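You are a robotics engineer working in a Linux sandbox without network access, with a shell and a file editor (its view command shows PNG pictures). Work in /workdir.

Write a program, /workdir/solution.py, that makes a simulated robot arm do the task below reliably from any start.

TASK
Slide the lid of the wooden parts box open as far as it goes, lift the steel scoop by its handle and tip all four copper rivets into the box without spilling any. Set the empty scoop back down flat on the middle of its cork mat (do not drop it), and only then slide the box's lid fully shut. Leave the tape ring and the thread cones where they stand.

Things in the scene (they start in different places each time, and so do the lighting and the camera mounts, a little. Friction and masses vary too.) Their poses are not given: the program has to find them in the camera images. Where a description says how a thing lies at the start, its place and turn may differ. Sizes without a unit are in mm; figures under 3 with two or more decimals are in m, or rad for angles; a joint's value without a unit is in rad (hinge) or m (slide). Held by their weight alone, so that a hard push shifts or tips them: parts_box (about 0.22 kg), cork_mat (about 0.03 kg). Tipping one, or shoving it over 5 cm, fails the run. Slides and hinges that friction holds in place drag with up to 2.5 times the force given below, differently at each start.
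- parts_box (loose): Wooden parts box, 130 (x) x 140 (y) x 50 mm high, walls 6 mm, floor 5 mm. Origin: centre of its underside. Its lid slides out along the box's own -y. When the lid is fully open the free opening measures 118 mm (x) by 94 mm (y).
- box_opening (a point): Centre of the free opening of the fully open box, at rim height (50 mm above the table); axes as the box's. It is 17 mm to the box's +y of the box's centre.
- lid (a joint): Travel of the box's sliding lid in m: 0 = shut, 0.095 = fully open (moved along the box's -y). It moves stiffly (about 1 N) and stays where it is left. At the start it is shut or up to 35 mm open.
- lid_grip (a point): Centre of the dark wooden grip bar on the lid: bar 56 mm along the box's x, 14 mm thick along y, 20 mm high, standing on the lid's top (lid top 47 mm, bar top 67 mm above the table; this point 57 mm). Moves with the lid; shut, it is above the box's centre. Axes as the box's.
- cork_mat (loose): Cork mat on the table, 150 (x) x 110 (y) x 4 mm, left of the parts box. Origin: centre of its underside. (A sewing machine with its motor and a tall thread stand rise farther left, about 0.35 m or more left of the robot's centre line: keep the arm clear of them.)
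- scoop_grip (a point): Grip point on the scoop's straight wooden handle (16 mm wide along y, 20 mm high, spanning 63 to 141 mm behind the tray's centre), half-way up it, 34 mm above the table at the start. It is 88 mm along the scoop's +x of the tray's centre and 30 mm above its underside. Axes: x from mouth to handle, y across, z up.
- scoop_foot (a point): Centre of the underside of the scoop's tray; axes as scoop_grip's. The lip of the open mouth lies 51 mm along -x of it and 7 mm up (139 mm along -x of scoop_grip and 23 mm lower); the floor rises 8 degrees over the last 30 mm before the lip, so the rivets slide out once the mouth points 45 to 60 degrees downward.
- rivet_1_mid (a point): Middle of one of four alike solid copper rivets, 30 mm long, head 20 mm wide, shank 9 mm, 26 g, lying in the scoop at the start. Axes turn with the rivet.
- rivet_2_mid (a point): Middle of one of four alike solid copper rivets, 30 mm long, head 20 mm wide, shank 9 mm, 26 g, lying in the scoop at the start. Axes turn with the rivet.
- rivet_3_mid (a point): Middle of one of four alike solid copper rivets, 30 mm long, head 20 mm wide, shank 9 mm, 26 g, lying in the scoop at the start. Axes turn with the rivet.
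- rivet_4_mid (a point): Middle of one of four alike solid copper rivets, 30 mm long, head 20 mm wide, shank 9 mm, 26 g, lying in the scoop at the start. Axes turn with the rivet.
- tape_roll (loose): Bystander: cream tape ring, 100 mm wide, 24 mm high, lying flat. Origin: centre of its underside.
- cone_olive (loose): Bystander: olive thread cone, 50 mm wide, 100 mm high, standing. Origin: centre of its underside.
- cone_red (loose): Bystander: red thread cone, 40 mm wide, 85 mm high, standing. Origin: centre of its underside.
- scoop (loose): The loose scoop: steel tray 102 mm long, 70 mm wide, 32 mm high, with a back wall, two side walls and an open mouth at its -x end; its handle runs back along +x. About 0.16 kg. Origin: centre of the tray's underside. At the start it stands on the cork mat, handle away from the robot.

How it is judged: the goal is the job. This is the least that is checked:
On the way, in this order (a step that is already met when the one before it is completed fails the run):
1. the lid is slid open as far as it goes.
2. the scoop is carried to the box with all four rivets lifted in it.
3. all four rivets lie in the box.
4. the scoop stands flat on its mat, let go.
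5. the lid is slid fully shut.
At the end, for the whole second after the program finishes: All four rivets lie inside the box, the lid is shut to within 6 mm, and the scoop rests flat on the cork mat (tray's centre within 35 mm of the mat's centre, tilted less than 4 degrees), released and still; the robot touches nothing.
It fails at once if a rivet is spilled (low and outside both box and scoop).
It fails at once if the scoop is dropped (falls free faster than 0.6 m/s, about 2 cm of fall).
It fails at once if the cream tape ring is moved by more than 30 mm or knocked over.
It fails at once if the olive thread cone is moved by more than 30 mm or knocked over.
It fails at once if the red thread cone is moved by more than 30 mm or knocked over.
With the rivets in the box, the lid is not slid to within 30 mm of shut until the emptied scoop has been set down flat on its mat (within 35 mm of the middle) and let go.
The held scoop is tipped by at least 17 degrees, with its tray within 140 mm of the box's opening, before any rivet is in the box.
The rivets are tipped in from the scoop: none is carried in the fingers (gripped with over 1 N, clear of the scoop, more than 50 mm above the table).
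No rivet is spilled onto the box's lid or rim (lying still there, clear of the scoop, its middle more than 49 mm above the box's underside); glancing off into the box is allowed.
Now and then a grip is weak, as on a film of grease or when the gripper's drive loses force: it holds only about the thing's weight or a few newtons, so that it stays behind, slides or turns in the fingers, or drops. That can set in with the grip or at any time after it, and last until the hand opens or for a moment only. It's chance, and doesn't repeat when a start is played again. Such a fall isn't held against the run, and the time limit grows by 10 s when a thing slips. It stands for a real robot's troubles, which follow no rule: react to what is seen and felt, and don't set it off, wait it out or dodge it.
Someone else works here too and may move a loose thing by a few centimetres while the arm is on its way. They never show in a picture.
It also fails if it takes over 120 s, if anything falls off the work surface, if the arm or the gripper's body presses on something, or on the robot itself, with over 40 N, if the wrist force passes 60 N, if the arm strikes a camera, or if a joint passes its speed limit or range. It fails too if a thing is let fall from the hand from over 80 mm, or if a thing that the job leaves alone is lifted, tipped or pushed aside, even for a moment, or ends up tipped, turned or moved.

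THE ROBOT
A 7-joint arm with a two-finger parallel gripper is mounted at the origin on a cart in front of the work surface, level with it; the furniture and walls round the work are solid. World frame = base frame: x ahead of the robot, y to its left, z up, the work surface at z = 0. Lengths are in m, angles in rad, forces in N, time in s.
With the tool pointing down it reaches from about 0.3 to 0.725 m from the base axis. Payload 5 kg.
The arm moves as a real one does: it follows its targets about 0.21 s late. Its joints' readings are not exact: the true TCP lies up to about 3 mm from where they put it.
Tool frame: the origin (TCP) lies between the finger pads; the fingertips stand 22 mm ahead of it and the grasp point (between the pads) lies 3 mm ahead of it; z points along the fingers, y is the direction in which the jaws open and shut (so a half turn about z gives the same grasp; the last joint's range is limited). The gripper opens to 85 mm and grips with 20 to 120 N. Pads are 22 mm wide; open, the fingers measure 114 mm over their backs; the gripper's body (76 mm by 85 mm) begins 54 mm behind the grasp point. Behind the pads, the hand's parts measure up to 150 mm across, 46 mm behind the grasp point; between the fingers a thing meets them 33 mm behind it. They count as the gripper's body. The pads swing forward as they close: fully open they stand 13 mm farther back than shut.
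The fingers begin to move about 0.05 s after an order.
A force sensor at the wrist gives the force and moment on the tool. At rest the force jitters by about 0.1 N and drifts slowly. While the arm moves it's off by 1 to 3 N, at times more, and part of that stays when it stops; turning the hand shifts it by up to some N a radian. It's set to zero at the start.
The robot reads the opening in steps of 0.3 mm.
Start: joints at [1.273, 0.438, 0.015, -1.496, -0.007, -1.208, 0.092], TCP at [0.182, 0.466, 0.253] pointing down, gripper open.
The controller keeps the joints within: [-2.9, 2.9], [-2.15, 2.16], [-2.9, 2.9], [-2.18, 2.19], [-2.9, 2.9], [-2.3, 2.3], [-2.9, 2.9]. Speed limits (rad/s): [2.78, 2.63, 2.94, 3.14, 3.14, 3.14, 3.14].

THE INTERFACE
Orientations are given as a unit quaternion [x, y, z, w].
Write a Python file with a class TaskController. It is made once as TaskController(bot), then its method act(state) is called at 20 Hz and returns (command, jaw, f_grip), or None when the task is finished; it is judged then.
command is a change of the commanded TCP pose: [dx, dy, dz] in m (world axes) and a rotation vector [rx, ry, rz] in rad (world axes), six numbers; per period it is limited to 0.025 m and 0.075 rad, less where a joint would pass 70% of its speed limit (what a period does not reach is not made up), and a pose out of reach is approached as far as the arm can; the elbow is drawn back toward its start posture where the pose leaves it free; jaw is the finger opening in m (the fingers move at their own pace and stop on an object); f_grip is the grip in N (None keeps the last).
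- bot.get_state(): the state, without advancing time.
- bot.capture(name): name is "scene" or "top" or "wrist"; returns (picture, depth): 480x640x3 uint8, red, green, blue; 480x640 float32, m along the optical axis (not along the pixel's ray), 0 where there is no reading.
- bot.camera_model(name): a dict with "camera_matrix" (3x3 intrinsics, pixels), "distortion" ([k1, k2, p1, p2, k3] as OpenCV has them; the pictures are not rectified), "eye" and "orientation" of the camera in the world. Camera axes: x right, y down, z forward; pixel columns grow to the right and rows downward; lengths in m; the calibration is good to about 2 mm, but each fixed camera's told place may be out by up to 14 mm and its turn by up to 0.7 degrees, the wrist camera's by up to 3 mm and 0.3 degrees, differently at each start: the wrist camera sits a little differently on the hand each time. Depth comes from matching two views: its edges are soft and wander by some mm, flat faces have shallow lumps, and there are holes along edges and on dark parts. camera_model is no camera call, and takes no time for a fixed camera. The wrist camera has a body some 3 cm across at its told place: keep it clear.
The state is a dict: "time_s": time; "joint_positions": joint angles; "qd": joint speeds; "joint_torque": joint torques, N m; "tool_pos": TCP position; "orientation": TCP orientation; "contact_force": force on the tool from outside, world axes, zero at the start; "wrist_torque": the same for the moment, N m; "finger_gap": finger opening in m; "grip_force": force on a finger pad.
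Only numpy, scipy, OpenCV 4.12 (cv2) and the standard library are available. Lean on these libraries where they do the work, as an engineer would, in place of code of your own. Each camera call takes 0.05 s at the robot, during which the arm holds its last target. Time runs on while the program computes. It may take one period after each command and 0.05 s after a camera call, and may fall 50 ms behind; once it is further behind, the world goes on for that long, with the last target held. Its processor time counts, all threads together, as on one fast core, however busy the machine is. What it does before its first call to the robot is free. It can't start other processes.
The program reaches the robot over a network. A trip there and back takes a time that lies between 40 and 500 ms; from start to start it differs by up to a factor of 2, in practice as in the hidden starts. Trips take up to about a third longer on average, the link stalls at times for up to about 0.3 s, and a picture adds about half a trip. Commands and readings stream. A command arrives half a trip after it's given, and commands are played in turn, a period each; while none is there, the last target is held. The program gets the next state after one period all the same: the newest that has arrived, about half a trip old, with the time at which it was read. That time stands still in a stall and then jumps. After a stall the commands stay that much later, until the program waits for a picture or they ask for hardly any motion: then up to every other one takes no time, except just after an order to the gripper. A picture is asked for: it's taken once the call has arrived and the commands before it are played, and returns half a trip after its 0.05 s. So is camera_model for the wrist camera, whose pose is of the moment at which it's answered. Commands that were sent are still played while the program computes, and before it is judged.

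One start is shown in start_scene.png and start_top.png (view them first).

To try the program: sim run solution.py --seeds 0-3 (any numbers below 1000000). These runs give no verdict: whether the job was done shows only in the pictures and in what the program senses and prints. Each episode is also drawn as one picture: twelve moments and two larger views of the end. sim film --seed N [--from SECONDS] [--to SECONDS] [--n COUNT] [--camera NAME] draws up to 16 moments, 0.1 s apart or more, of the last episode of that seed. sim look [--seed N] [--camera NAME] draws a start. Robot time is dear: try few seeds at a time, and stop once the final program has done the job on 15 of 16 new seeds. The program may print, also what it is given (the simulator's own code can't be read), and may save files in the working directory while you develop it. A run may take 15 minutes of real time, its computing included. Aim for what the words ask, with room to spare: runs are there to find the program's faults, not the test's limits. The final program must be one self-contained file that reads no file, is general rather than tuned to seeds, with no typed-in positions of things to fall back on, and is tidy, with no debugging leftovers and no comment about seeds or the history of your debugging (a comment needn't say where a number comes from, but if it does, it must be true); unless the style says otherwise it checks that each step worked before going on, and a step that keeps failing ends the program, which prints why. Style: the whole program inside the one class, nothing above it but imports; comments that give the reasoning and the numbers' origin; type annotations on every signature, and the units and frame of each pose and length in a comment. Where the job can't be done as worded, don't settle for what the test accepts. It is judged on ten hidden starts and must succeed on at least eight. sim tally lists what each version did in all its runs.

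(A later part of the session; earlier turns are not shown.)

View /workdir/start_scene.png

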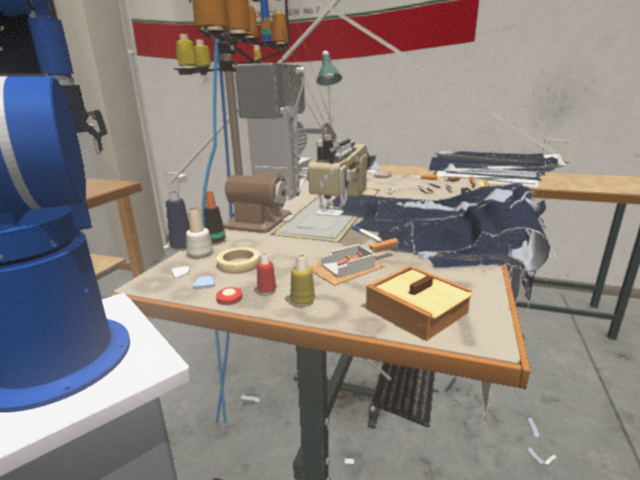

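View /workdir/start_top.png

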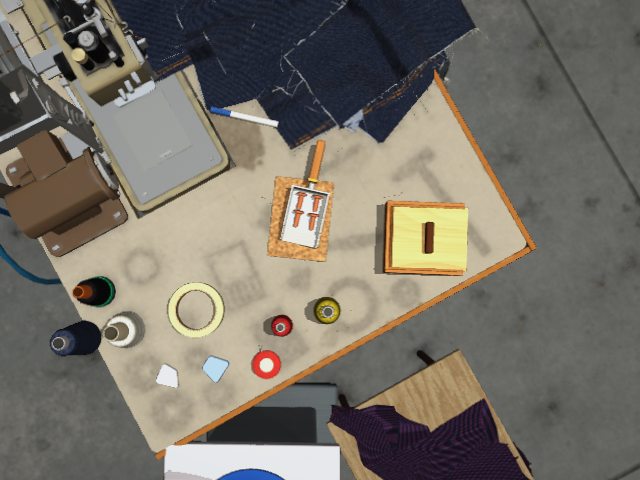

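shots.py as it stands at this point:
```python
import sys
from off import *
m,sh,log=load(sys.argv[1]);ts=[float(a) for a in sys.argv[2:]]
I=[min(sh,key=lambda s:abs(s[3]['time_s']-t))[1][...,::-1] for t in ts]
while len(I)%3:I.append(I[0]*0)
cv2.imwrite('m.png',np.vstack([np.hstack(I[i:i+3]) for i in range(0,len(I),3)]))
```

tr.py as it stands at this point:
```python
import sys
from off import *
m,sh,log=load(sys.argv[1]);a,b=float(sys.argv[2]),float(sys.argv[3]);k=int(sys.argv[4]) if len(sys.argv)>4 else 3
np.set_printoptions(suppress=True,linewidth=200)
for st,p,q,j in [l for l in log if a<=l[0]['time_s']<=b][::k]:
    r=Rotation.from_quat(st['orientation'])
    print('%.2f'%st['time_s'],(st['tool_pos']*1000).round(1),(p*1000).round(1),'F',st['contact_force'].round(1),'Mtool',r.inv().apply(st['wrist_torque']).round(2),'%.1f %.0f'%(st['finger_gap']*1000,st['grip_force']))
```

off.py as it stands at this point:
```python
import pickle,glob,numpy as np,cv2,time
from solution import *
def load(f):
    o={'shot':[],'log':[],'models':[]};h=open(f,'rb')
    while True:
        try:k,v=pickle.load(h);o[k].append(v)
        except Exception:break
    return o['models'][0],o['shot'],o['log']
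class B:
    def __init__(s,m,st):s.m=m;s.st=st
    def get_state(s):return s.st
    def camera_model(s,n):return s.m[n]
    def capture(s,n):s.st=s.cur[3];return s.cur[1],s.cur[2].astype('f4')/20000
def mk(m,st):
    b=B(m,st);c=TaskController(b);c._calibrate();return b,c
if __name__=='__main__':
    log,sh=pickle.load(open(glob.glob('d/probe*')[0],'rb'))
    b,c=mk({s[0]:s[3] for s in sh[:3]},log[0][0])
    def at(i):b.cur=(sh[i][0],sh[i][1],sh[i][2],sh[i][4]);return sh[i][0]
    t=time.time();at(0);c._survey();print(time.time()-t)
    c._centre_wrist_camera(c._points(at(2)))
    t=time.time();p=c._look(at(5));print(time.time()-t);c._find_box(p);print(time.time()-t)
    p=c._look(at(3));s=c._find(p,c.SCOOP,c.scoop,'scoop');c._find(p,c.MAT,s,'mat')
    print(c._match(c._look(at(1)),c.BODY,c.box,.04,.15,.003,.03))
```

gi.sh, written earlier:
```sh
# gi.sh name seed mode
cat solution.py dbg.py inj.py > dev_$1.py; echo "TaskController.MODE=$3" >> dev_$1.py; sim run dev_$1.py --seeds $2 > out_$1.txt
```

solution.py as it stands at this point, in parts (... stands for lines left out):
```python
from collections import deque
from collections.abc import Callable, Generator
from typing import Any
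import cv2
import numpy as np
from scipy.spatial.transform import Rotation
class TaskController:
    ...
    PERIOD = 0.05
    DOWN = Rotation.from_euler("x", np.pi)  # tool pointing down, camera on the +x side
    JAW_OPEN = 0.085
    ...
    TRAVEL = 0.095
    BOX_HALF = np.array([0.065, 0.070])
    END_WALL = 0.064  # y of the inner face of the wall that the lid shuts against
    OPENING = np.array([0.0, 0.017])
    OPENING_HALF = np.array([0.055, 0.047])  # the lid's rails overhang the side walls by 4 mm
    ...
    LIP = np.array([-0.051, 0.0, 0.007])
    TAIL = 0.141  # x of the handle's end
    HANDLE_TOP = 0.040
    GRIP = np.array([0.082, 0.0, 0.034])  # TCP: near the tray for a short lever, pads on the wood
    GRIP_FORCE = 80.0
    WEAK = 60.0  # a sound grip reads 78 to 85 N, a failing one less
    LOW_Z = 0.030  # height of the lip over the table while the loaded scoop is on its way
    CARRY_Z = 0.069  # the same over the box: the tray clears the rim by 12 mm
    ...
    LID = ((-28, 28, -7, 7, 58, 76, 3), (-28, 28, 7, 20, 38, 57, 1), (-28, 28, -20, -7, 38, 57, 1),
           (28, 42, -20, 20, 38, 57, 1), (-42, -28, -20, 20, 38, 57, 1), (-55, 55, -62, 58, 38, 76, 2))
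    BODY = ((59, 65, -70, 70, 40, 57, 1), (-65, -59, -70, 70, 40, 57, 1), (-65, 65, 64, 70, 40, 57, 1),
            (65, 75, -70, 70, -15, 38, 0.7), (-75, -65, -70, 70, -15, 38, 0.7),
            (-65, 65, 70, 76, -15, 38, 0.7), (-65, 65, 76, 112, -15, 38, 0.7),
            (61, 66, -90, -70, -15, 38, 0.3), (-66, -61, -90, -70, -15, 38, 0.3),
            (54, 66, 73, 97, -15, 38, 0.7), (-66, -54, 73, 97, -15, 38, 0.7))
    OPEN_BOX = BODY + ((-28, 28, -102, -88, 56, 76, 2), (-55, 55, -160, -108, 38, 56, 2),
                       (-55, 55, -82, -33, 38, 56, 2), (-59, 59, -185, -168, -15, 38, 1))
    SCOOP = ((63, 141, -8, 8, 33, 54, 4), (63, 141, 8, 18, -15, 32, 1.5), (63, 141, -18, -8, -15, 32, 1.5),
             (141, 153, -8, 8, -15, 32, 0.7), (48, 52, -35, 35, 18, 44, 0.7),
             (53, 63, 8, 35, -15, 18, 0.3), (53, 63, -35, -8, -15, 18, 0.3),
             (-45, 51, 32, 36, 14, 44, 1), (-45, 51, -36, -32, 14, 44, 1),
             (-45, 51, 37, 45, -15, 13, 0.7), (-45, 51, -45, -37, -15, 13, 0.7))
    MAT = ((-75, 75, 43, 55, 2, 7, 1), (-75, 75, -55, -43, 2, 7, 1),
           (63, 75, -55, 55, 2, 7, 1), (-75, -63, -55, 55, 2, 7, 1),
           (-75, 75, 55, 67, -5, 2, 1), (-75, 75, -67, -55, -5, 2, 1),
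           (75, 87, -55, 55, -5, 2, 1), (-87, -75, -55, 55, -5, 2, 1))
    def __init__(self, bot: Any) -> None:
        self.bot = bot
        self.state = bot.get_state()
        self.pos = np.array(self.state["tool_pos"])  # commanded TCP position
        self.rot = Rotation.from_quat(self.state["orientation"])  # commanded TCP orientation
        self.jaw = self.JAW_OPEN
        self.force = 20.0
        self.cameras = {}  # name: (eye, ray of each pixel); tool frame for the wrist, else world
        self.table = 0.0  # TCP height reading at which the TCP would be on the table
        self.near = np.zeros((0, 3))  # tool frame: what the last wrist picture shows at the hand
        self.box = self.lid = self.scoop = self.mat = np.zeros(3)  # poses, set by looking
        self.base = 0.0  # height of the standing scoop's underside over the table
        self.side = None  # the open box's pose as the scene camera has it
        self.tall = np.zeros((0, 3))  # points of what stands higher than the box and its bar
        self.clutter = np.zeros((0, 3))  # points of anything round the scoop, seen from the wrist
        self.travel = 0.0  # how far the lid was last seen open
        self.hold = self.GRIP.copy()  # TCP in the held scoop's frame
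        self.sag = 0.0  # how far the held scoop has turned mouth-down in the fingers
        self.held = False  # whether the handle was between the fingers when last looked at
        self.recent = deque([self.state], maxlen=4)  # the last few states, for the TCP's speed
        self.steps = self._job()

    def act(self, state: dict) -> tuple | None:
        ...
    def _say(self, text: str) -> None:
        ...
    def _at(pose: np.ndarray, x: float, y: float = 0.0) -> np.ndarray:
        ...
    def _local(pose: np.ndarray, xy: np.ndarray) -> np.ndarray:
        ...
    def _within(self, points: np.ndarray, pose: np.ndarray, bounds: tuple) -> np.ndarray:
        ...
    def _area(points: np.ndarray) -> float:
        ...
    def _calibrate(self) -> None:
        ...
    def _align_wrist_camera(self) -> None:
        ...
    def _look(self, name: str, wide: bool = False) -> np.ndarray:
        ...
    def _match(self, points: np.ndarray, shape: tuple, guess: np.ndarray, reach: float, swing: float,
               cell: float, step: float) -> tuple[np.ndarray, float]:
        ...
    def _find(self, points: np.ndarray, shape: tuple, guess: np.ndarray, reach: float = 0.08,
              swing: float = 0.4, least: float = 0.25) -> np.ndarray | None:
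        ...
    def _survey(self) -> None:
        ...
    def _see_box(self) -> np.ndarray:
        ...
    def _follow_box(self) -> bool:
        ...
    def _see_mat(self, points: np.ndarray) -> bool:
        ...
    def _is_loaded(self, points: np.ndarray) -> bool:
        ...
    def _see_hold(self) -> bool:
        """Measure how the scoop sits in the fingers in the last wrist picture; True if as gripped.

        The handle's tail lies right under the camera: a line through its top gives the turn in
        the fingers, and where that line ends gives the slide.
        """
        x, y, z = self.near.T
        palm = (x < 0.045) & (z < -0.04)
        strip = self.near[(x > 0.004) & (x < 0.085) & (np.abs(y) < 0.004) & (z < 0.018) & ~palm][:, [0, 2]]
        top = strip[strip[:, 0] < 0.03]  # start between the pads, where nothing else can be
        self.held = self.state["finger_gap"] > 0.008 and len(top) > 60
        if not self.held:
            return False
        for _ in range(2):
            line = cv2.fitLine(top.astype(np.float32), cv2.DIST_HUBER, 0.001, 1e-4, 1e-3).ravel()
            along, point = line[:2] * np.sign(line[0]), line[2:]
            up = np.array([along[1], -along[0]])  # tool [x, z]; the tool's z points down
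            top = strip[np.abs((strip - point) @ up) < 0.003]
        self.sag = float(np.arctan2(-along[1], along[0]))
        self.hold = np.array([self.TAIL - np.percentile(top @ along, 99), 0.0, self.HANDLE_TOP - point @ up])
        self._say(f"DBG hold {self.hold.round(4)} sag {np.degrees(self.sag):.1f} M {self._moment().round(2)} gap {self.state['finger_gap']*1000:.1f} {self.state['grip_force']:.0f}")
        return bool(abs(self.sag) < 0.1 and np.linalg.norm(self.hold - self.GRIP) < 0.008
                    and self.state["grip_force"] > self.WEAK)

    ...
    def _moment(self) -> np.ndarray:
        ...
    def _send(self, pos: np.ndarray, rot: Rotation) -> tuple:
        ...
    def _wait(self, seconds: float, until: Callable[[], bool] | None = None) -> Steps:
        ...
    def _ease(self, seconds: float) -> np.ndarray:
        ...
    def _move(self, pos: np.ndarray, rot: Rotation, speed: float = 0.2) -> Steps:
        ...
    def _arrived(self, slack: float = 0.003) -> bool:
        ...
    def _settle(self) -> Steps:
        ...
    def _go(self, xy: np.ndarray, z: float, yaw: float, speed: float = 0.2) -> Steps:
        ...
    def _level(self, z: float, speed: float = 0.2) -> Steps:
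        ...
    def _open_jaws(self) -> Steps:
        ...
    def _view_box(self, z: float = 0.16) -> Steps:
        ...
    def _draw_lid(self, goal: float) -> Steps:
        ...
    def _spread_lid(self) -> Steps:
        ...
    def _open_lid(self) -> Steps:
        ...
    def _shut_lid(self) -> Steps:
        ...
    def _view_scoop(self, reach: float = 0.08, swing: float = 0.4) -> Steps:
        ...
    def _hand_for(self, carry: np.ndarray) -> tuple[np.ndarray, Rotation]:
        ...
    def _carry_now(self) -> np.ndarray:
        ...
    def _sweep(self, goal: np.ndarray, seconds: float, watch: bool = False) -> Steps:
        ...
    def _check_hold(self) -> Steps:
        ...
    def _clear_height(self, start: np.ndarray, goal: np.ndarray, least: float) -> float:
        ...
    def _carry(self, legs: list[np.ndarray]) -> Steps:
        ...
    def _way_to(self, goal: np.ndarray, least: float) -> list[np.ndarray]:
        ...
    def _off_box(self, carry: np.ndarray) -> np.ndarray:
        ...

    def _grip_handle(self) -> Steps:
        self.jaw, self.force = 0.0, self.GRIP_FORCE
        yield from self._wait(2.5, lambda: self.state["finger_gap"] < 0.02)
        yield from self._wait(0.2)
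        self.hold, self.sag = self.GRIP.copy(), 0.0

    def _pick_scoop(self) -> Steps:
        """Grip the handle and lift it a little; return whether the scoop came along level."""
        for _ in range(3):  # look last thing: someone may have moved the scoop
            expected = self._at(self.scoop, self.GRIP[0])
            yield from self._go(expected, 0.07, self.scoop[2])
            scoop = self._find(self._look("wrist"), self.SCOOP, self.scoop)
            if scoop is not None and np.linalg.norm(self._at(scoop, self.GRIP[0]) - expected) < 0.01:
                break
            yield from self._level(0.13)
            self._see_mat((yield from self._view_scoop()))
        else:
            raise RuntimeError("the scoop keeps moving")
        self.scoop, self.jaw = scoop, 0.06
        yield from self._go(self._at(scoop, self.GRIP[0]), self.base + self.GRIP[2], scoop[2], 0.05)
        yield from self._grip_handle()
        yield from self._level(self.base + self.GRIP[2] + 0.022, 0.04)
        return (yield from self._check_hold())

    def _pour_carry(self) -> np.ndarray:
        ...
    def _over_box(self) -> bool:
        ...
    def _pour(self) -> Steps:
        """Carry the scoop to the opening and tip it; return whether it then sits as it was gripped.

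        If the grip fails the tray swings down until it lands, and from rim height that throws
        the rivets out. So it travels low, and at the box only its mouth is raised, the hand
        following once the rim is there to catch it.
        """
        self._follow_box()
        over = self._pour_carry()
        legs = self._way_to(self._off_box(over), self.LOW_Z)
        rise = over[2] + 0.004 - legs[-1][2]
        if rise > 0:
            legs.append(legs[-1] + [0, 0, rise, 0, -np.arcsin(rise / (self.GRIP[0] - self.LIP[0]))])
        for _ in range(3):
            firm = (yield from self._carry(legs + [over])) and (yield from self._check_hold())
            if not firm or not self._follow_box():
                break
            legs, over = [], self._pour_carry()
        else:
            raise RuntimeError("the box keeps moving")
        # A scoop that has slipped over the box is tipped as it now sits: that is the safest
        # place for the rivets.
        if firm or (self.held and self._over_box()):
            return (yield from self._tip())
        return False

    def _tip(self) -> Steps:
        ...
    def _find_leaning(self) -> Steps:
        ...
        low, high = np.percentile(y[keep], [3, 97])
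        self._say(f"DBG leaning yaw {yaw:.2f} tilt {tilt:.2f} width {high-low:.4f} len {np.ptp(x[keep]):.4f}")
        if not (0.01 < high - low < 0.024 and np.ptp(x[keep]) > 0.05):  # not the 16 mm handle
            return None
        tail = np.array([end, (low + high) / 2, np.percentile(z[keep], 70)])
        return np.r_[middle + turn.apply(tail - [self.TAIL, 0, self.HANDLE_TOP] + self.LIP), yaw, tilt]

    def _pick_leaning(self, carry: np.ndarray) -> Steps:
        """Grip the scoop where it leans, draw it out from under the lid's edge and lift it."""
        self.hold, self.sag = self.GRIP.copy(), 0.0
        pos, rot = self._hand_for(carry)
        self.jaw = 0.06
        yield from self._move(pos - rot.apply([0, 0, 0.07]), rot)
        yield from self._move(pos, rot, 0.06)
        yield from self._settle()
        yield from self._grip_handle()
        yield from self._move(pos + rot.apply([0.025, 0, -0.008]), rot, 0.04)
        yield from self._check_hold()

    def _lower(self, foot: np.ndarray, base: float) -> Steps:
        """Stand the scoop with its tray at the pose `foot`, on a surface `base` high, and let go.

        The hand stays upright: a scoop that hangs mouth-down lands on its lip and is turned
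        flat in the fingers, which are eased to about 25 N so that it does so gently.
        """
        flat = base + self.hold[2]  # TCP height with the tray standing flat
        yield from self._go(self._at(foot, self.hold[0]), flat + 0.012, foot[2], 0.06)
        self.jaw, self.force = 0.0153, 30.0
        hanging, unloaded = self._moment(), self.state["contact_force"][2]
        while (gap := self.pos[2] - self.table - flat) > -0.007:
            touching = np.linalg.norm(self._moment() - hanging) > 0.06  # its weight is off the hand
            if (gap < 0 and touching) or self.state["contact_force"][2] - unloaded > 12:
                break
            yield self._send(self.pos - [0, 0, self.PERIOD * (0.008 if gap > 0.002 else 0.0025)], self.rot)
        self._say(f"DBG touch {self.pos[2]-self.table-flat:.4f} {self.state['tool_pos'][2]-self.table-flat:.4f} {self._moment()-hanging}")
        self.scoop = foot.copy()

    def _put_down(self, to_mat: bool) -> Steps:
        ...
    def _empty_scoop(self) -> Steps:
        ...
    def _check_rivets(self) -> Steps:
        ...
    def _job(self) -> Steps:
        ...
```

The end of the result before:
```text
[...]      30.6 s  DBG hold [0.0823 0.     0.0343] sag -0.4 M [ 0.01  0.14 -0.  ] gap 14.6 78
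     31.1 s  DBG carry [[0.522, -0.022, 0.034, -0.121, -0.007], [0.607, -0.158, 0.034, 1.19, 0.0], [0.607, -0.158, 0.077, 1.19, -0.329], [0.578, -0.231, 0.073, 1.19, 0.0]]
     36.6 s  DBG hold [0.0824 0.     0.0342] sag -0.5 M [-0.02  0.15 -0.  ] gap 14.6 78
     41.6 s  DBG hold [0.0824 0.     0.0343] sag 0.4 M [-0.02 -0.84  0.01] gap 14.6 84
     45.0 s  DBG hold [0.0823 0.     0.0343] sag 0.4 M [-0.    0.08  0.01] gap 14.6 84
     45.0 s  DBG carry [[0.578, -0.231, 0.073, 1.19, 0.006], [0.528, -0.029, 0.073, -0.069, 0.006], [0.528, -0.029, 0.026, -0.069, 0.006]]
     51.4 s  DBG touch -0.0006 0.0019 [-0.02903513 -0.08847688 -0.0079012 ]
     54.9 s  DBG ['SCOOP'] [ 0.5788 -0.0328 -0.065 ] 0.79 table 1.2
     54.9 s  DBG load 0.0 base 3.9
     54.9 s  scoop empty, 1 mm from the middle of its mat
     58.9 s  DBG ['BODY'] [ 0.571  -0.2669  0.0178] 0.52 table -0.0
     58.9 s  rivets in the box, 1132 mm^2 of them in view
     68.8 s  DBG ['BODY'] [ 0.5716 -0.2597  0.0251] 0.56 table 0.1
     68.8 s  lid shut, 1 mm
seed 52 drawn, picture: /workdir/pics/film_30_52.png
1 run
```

```bash
cd /workdir; python3 shots.py d/r_1799227182649.pk 43 47; python3 tr.py d/r_1799227182649.pk 48.4 51 2; python3 tr.py d/r_1799227183680.pk 76.5 78 2; python3 tr.py d/r_1799227183680.pk 42.5 46 3; sim film --seed 50 --from 46.5 --to 50.2 --n 6 --camera scene
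```

View /workdir/m.png

View /workdir/pics/film_32_50.png

```text
48.43 [ 547.2 -186.6  135.9] [ 546.8 -179.2  100.9] F [ 0.2 -0.7  0.4] Mtool [-0.01 -0.17 -0.03] 60.1 0
48.44 [ 547.3 -186.6  135.8] [ 546.9 -177.4   92. ] F [ 0.3 -0.8  0.3] Mtool [-0.   -0.18 -0.05] 60.1 0
48.62 [ 547.7 -184.9  127.8] [ 547.  -175.7   83.7] F [ 0.  -1.   0.6] Mtool [-0.   -0.18 -0.04] 60.1 0
48.73 [ 548.  -182.5  120.5] [ 547.1 -174.2   76.6] F [ 1.3 -0.8 -0.4] Mtool [-0.02 -0.19 -0.05] 60.1 0
48.83 [ 547.5 -180.1  112.8] [ 547.2 -173.    71.2] F [ 0.1 -0.8  0.2] Mtool [ 0.01 -0.18 -0.06] 60.1 0
48.93 [ 547.4 -179.5  106.3] [ 547.2 -172.3   67.8] F [ 0.4 -1.  -0.5] Mtool [-0.01 -0.18 -0.05] 60.1 0
49.01 [ 547.4 -178.7  100.6] [ 547.2 -172.1   66.6] F [ 0.3 -1.   0. ] Mtool [-0.02 -0.17 -0.04] 60.1 0
49.13 [ 547.2 -176.3   90.1] [ 547.2 -172.1   66.6] F [ 0.  -0.8 -0.9] Mtool [ 0.01 -0.17 -0.05] 60.1 0
49.23 [ 547.1 -174.6   82.8] [ 547.2 -172.1   66.6] F [ 0.2 -0.6 -0.2] Mtool [ 0.   -0.17 -0.04] 60.1 0
49.30 [ 547.1 -173.6   77.6] [ 547.2 -172.1   66.6] F [ 0.1 -0.7 -0.6] Mtool [-0.02 -0.19 -0.05] 60.1 0
49.42 [ 547.1 -172.4   71.4] [ 547.2 -172.1   66.6] F [ 0.3 -1.1 -0.9] Mtool [-0.02 -0.18 -0.05] 60.1 0
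49.50 [ 547.1 -172.    69.2] [ 547.2 -172.1   66.6] F [ 0.2 -1.1 -0.6] Mtool [-0.   -0.19 -0.06] 60.1 0
49.62 [ 547.3 -171.8   67.8] [ 547.2 -172.1   66.6] F [ 0.4 -0.9 -0.3] Mtool [-0.01 -0.19 -0.05] 60.1 0
49.73 [ 547.4 -171.9   67.6] [ 547.2 -172.1   66.6] F [ 0.2 -1.  -0.2] Mtool [-0.   -0.17 -0.04] 60.1 0
49.83 [ 547.2 -171.8   67.5] [ 547.2 -172.1   66.6] F [ 0.2 -0.7 -0.2] Mtool [-0.01 -0.19 -0.04] 60.1 0
49.92 [ 547.  -171.7   67.2] [ 547.2 -172.1   66.6] F [ 0.4 -0.7 -0.1] Mtool [-0.05 -0.18 -0.04] 60.1 0
50.02 [ 546.8 -171.6   66.9] [ 547.2 -172.1   66.6] F [ 0.8 -1.2  1. ] Mtool [-0.17 -0.19 -0.06] 60.1 1
50.12 [ 546.7 -171.4   66.9] [ 547.2 -172.1   66.6] F [ 1.2 -2.2 13.8] Mtool [-0.71  0.17 -0.02] 50.7 7
76.52 [ 565.3 -173.7  112.8] [ 563.1 -167.8   68.3] F [-0.2  0.4 -0.3] Mtool [ 0.01 -0.1   0.  ] 60.1 0
76.62 [ 564.1 -173.2  103.6] [ 563.  -167.2   64.8] F [0.3 0.8 0.1] Mtool [ 0.04 -0.14  0.01] 60.1 0
76.72 [ 563.8 -171.8   95. ] [ 563.  -167.    63.7] F [ 0.3  0.3 -0.1] Mtool [ 0.03 -0.12  0.  ] 60.1 0
76.83 [ 563.7 -170.    86.5] [ 563.  -167.    63.7] F [ 0.5 -0.2 -0.7] Mtool [ 0.02 -0.09  0.02] 60.1 0
76.93 [ 563.3 -168.6   78.4] [ 563.  -167.    63.7] F [-0.2  0.3 -0.2] Mtool [ 0.01 -0.11  0.  ] 60.1 0
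77.03 [ 563.2 -167.9   72.6] [ 563.  -167.    63.7] F [-0.3  0.7  0.2] Mtool [-0.   -0.12 -0.  ] 60.1 0
77.12 [ 563.1 -167.3   68.6] [ 563.  -167.    63.7] F [ 0.  -0.1 -0.2] Mtool [-0.   -0.12  0.  ] 60.1 0
77.23 [ 563.  -166.9   65.7] [ 563.  -167.    63.7] F [ 0.2  0.2 -0.2] Mtool [ 0.02 -0.1   0.01] 60.1 0
77.33 [ 563.  -166.8   64.8] [ 563.  -167.    63.7] F [ 0.7 -0.2  7.7] Mtool [0.14 0.08 0.02] 60.1 4
77.42 [ 562.9 -166.8   64.7] [ 563.  -167.    63.7] F [ 1.3 -0.3  9.3] Mtool [0.06 0.12 0.03] 60.1 4
77.51 [ 562.9 -166.8   64.8] [ 563.  -167.    63.7] F [ 2.2 -0.6  9.2] Mtool [-0.12  0.02  0.02] 60.1 4
77.58 [ 562.8 -166.7   64.8] [ 563.  -167.    63.7] F [ 2.4 -1.   9. ] Mtool [-0.18 -0.04 -0.  ] 60.1 4
42.51 [566.5  13.   37.6] [566.2  12.5  59. ] F [-0.2  1.3  6.7] Mtool [ 0.06 -0.12  0.01] 14.8 78
42.64 [563.6  12.5  41.1] [566.2  12.5  59. ] F [-0.5  0.8 -4. ] Mtool [-0.01  0.16 -0.01] 14.8 78
42.77 [563.2  12.1  50.4] [566.2  12.5  59. ] F [-0.6  0.5 -3.5] Mtool [-0.01  0.16  0.  ] 14.8 78
42.94 [566.3  12.1  58.6] [566.2  12.5  59. ] F [ 0.4  0.7 -2.5] Mtool [-0.03  0.2  -0.  ] 14.8 78
44.17 [566.2  12.9  59.3] [566.2  12.5  58.2] F [-0.2  0.2 -1.3] Mtool [-0.04 -0.04 -0.01] 14.6 61
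44.33 [566.2  12.9  59.3] [566.3  12.5  57.4] F [-0.4  0.5 -1.3] Mtool [ 0.   -0.03  0.03] 14.6 62
44.48 [566.2  12.9  59.3] [569.   12.8  57.4] F [-0.3  0.5 -1.3] Mtool [ 0.   -0.03  0.03] 14.6 62
44.63 [566.2  12.9  59.3] [574.6  13.5  57.4] F [-0.3  0.5 -1.4] Mtool [-0.   -0.02  0.03] 14.6 62
44.77 [566.2  12.9  59.3] [574.6  13.5  57.4] F [-0.3  0.5 -1.3] Mtool [-0.01 -0.03  0.01] 14.8 59
44.90 [567.4  13.1  59.8] [574.6  13.5  57.4] F [-0.6  0.2 -2. ] Mtool [-0.05 -0.04  0.01] 14.8 58
45.08 [573.9  14.3  62.1] [574.6  13.5  57.4] F [-0.   0.4 -1.4] Mtool [-0.05 -0.03  0.01] 14.8 58
45.22 [575.9  15.   60.4] [574.6  13.5  57.4] F [ 0.6  1.3 -1.2] Mtool [0.03 0.05 0.04] 14.8 57
45.36 [574.8  14.1  58.2] [574.6  13.5  57.4] F [ 0.2  1.  -1. ] Mtool [0.   0.02 0.01] 14.8 57
picture: /workdir/pics/part_3_50.png
```

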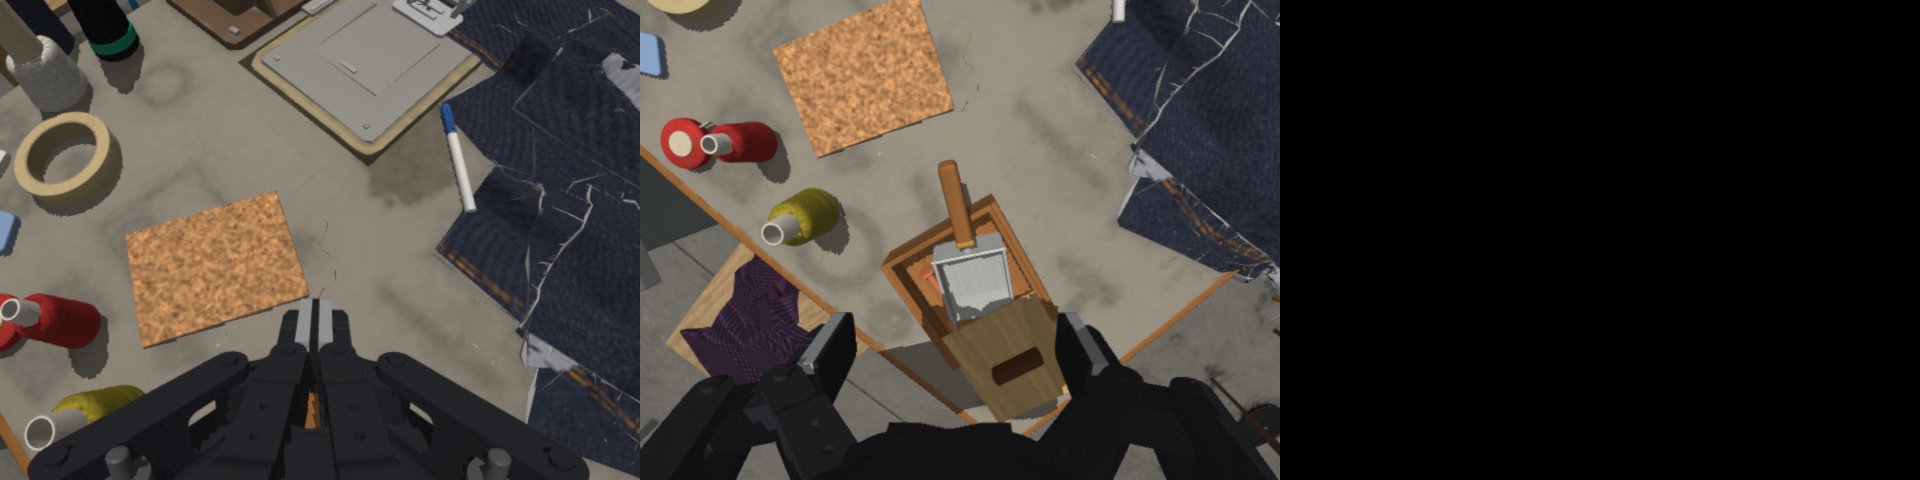

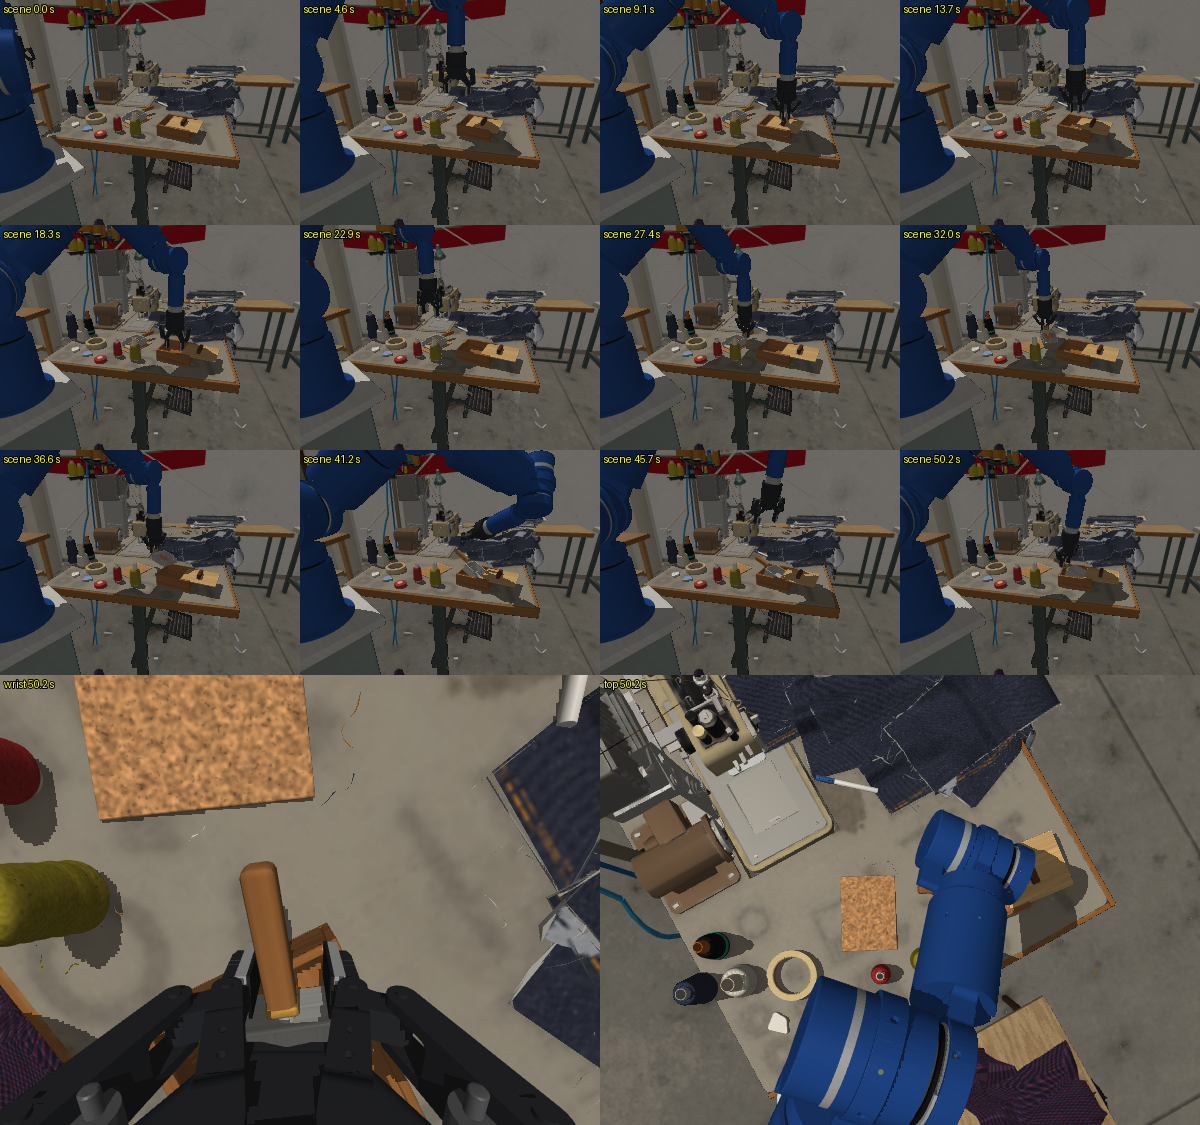

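```bash
cd /workdir; cat > t2.py <<'E'
from off import *
out=[]
for f,t in(('d/r_1799227182649.pk',47),('d/r_1799227183680.pk',74.7)):
    m,sh,log=load(f);b,c=mk(m,log[0][0]);b.cur=sh[1];c._align_wrist_camera()
    b.cur=s=min(sh,key=lambda s:abs(s[3]['time_s']-t));P=c._look('wrist');P=P[P[:,3]>0]
    ij=np.round(([.56,-.19]-P[:,:2])/.0004+350).astype(int);k=((ij>=0)&(ij<700)).all(1)
    H=np.full((700,700),-1.,'f4');np.maximum.at(H,(ij[k,0],ij[k,1]),P[k,2]);H=cv2.dilate(H,np.ones((3,3)))
    I=cv2.applyColorMap(np.clip(H/.1*255,0,255).astype('u1'),cv2.COLORMAP_TURBO);I[H<-.5]=0;out.append(I)
cv2.imwrite('m.png',np.hstack(out))
E
python3 t2.py
```

View /workdir/m.png

```text
  1.0 s  DBG cam [ 0.0014  0.002  -0.0001]
  1.4 s  DBG cam [ 0.0021 -0.0001  0.    ]
```

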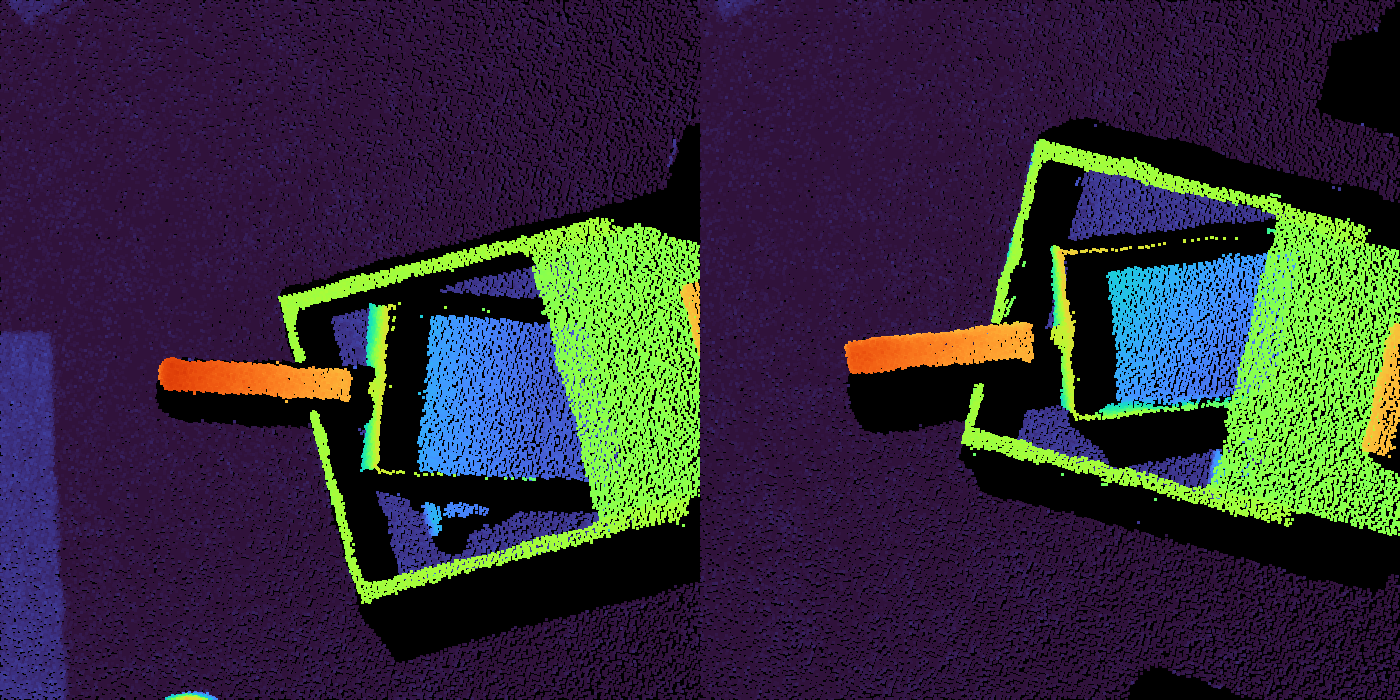

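```bash
cd /workdir; cat > e5.py <<'E'
exec(open('ed.py').read())
cut("    def _pick_leaning(","    def _lower(",'''    def _pick_leaning(self, carry: np.ndarray) -> Steps:
        """Grip the scoop where it leans in the box and draw its mouth out from under the lid."""
        # The handle may lie on the rim, so it is taken farther out, and by its upper 15 mm only.
        self.grasp = self.hold = np.array([0.1, 0.0, 0.047])
        self.sag, self.jaw = 0.0, 0.045
        pos, rot = self._hand_for(carry)
        yield from self._move(pos - rot.apply([0, 0, 0.07]), rot)
        yield from self._move(pos, rot, 0.05)
        yield from self._settle()
        yield from self._grip_handle()
        # Steepening as it draws back lifts the tray's back over the end wall.
        out = np.r_[self._at(carry[[0, 1, 3]], 0.04), carry[2] + 0.003, carry[3], max(carry[4], np.radians(38))]
        yield from self._sweep(out, 2.0)
        yield from self._check_hold()
        self._follow_box()

''')
rep("""        self.hold, self.sag = self.GRIP.copy(), 0.0

    def _pick_scoop""","""
    def _pick_scoop""")
rep("""        self.scoop, self.jaw = scoop, 0.06
""","""        self.scoop, self.grasp, self.hold, self.sag, self.jaw = scoop, self.GRIP, self.GRIP, 0.0, 0.06
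""")
rep("self.hold - self.GRIP) < 0.008","self.hold - self.grasp) < 0.008")
rep("        self.hold = self.GRIP.copy()  # TCP in the held scoop's frame\n","        self.grasp = self.hold = self.GRIP  # TCP in the held scoop's frame: as gripped, and as last seen\n")
rep("rise / (self.GRIP[0] - self.LIP[0])","rise / (self.hold[0] - self.LIP[0])")
save()
E
python3 e5.py; rm d/r_*; sh gi.sh a 50 "('pour',3.9,0.019,1.0)" & sh gi.sh b 53 "('pour',3.0,0.019,1.0)" & wait; cat out_[ab].txt | grep -v "'LID'\|'MAT'\|DBG cam\|printed\|travel\|survey\|spread"; sed -n 1,60p solution.py >/dev/null
```

```text
seed 50: ran (84.48 s, 1.38 s of it while the program computed)
  peaks (forces smoothed over 0.04 s; joint_speed as a share of its limit): {'wrist_N': 17.57, 'joint_speed': 0.29}
    d/r_1799227429215.pk
      5.8 s  DBG ['BODY'] [ 0.5374 -0.2479  0.2833] 0.48 table 0.3
     12.9 s  DBG ['BODY'] [ 0.538  -0.2489  0.2717] 0.51 table 0.5
     20.4 s  DBG ['BODY'] [ 0.5371 -0.2465  0.2686] 0.53 table 0.4
     20.4 s  lid open, 95 mm
     20.9 s  DBG side [ 0.5367 -0.2383  0.2726] 0.54
     23.1 s  DBG ['SCOOP'] [ 0.4891 -0.0225  0.03  ] 0.77 table 0.3
     25.2 s  DBG ['SCOOP'] [ 0.4896 -0.0228  0.026 ] 0.75 table 0.3
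     28.8 s  DBG hold [0.082 0.    0.035] sag 3.2 M [0.11 0.27 0.17] gap 14.6 81
     29.2 s  DBG side [ 0.5364 -0.2383  0.2786] 0.53
     29.2 s  DBG carry [[0.44, -0.024, 0.03, 0.026, 0.055], [0.562, -0.124, 0.03, 1.299, 0.0], [0.562, -0.124, 0.077, 1.299, -0.362], [0.538, -0.211, 0.073, 1.299, 0.0]]
     34.8 s  DBG hold [0.0819 0.     0.035 ] sag 3.1 M [-0.02  0.24 -0.04] gap 14.6 81
     35.3 s  DBG side [ 0.5362 -0.2384  0.3036] 0.53
    39.1917 INJECT ('pour', 3.9, 0.019, 1.0)
     39.8 s  DBG hold [0.1059 0.     0.0478] sag 0.4 M [-0.06 -0.57  0.02] gap 19.0 0
     39.8 s  the scoop has slipped
     40.6 s  DBG sweep cut [-0.06 -0.57  0.02] [-0.05 -0.53  0.01] 0.0044199999999999995
     40.6 s  DBG sweep cut [-0.05 -0.53  0.01] [-0.05 -0.53  0.01] 0.0044199999999999995
     41.5 s  the scoop has left the fingers
     45.3 s  DBG leaning points 1454
     45.3 s  DBG leaning yaw 1.59 tilt 0.24 width 0.0115 len 0.0705
     51.5 s  DBG hold [0.1013 0.     0.0472] sag -0.1 M [-0.02 -0.58 -0.04] gap 13.8 78
     51.9 s  DBG side [ 0.535  -0.2264  0.2253] 0.49
     51.9 s  the box has moved
     56.5 s  DBG hold [0.1014 0.     0.0473] sag -0.0 M [-0.05 -0.89  0.  ] gap 13.8 78
     59.8 s  DBG hold [0.1014 0.     0.0472] sag 0.1 M [ 0.01  0.13 -0.02] gap 13.8 78
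     59.8 s  DBG carry [[0.538, -0.198, 0.073, 1.33, 0.001], [0.44, -0.021, 0.073, 0.049, 0.001], [0.44, -0.021, 0.026, 0.049, 0.001]]
     61.6 s  DBG sweep cut [ 0.01  0.13 -0.03] [0.04 0.18 0.07] 0.013779999999999999
     62.5 s  DBG hold [0.1013 0.     0.0471] sag -0.2 M [0.08 0.22 0.13] gap 13.8 78
     67.0 s  DBG touch -0.0000 0.0030 [-0.04578629 -0.04488511  0.01912967]
     70.1 s  DBG ['SCOOP'] [ 0.4905 -0.0198  0.0485] 0.80 table 0.6
     70.1 s  DBG load 0.0 base 4.0
     70.1 s  scoop empty, 1 mm from the middle of its mat
     73.9 s  DBG ['BODY'] [ 0.536  -0.2353  0.2182] 0.52 table 0.3
     73.9 s  rivets in the box, 816 mm^2 of them in view
     83.0 s  DBG ['BODY'] [ 0.5357 -0.2283  0.2135] 0.55 table 0.4
     83.0 s  lid shut, 1 mm
seed 50 drawn, picture: /workdir/pics/film_34_50.png
1 run
seed 53: ran (91.63 s, 1.21 s of it while the program computed)
  peaks (forces smoothed over 0.04 s; joint_speed as a share of its limit): {'wrist_N': 21.79, 'joint_speed': 0.34}
    d/r_1799227431063.pk
      6.5 s  DBG ['BODY'] [ 0.4667 -0.2282  0.2537] 0.46 table -0.4
     13.6 s  DBG ['BODY'] [ 0.4691 -0.2307  0.2576] 0.51 table -0.9
     21.4 s  DBG ['BODY'] [ 0.4683 -0.2287  0.2492] 0.51 table -1.1
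     21.4 s  lid open, 95 mm
     22.0 s  DBG side [ 0.4736 -0.2178  0.2658] 0.59
     24.5 s  DBG ['SCOOP'] [0.5052 0.0141 0.063 ] 0.79 table -1.6
     26.8 s  DBG ['SCOOP'] [0.5064 0.0146 0.0664] 0.74 table -1.6
     30.8 s  DBG hold [0.083  0.     0.0342] sag -0.3 M [-0.01  0.16  0.09] gap 14.8 78
     31.3 s  DBG side [ 0.4739 -0.218   0.2692] 0.62
     31.3 s  DBG carry [[0.454, 0.011, 0.03, 0.066, -0.006], [0.486, -0.113, 0.03, 1.351, 0.0], [0.486, -0.113, 0.108, 1.351, -0.618], [0.468, -0.193, 0.104, 1.351, 0.0]]
     37.6 s  DBG hold [0.0828 0.     0.0342] sag -0.2 M [ 0.01  0.14 -0.02] gap 14.8 78
     38.2 s  DBG side [ 0.4739 -0.218   0.2825] 0.60
    41.225 INJECT ('pour', 3.0, 0.019, 1.0)
     42.8 s  the scoop has left the fingers
     47.5 s  DBG leaning points 1977
     47.5 s  DBG leaning yaw 1.98 tilt 0.03 width 0.0121 len 0.0714
     54.8 s  DBG hold [0.0969 0.     0.0475] sag -0.2 M [ 0.06 -0.52 -0.04] gap 14.0 79
     55.1 s  DBG side [ 0.4736 -0.217   0.2692] 0.57
     59.8 s  DBG hold [0.0968 0.     0.0475] sag -0.2 M [ 0.06 -0.84  0.02] gap 14.0 79
     63.6 s  DBG hold [0.097  0.     0.0475] sag 0.1 M [ 0.02  0.12 -0.01] gap 14.0 79
     63.6 s  DBG carry [[0.468, -0.193, 0.113, 1.351, 0.001], [0.445, 0.004, 0.113, 0.114, 0.001], [0.445, 0.004, 0.026, 0.114, 0.001]]
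     66.3 s  DBG sweep cut [ 0.02  0.12 -0.02] [0.02 0.1  0.08] 0.014039999999999999
     68.1 s  DBG hold [0.097  0.     0.0474] sag -0.2 M [0.02 0.1  0.09] gap 14.0 79
     72.6 s  DBG touch -0.0008 0.0013 [-0.01766879 -0.0640843  -0.01998267]
     76.1 s  DBG ['SCOOP'] [0.4951 0.0095 0.1138] 0.80 table -1.5
     76.1 s  DBG load 0.0 base 3.9
     76.1 s  scoop empty, 1 mm from the middle of its mat
     80.7 s  DBG ['BODY'] [ 0.4681 -0.2284  0.2557] 0.51 table -1.7
     80.7 s  rivets in the box, 1100 mm^2 of them in view
     90.1 s  DBG ['BODY'] [ 0.4674 -0.2228  0.2657] 0.53 table -1.5
     90.1 s  lid shut, 0 mm
seed 53 drawn, picture: /workdir/pics/film_33_53.png
1 run
```

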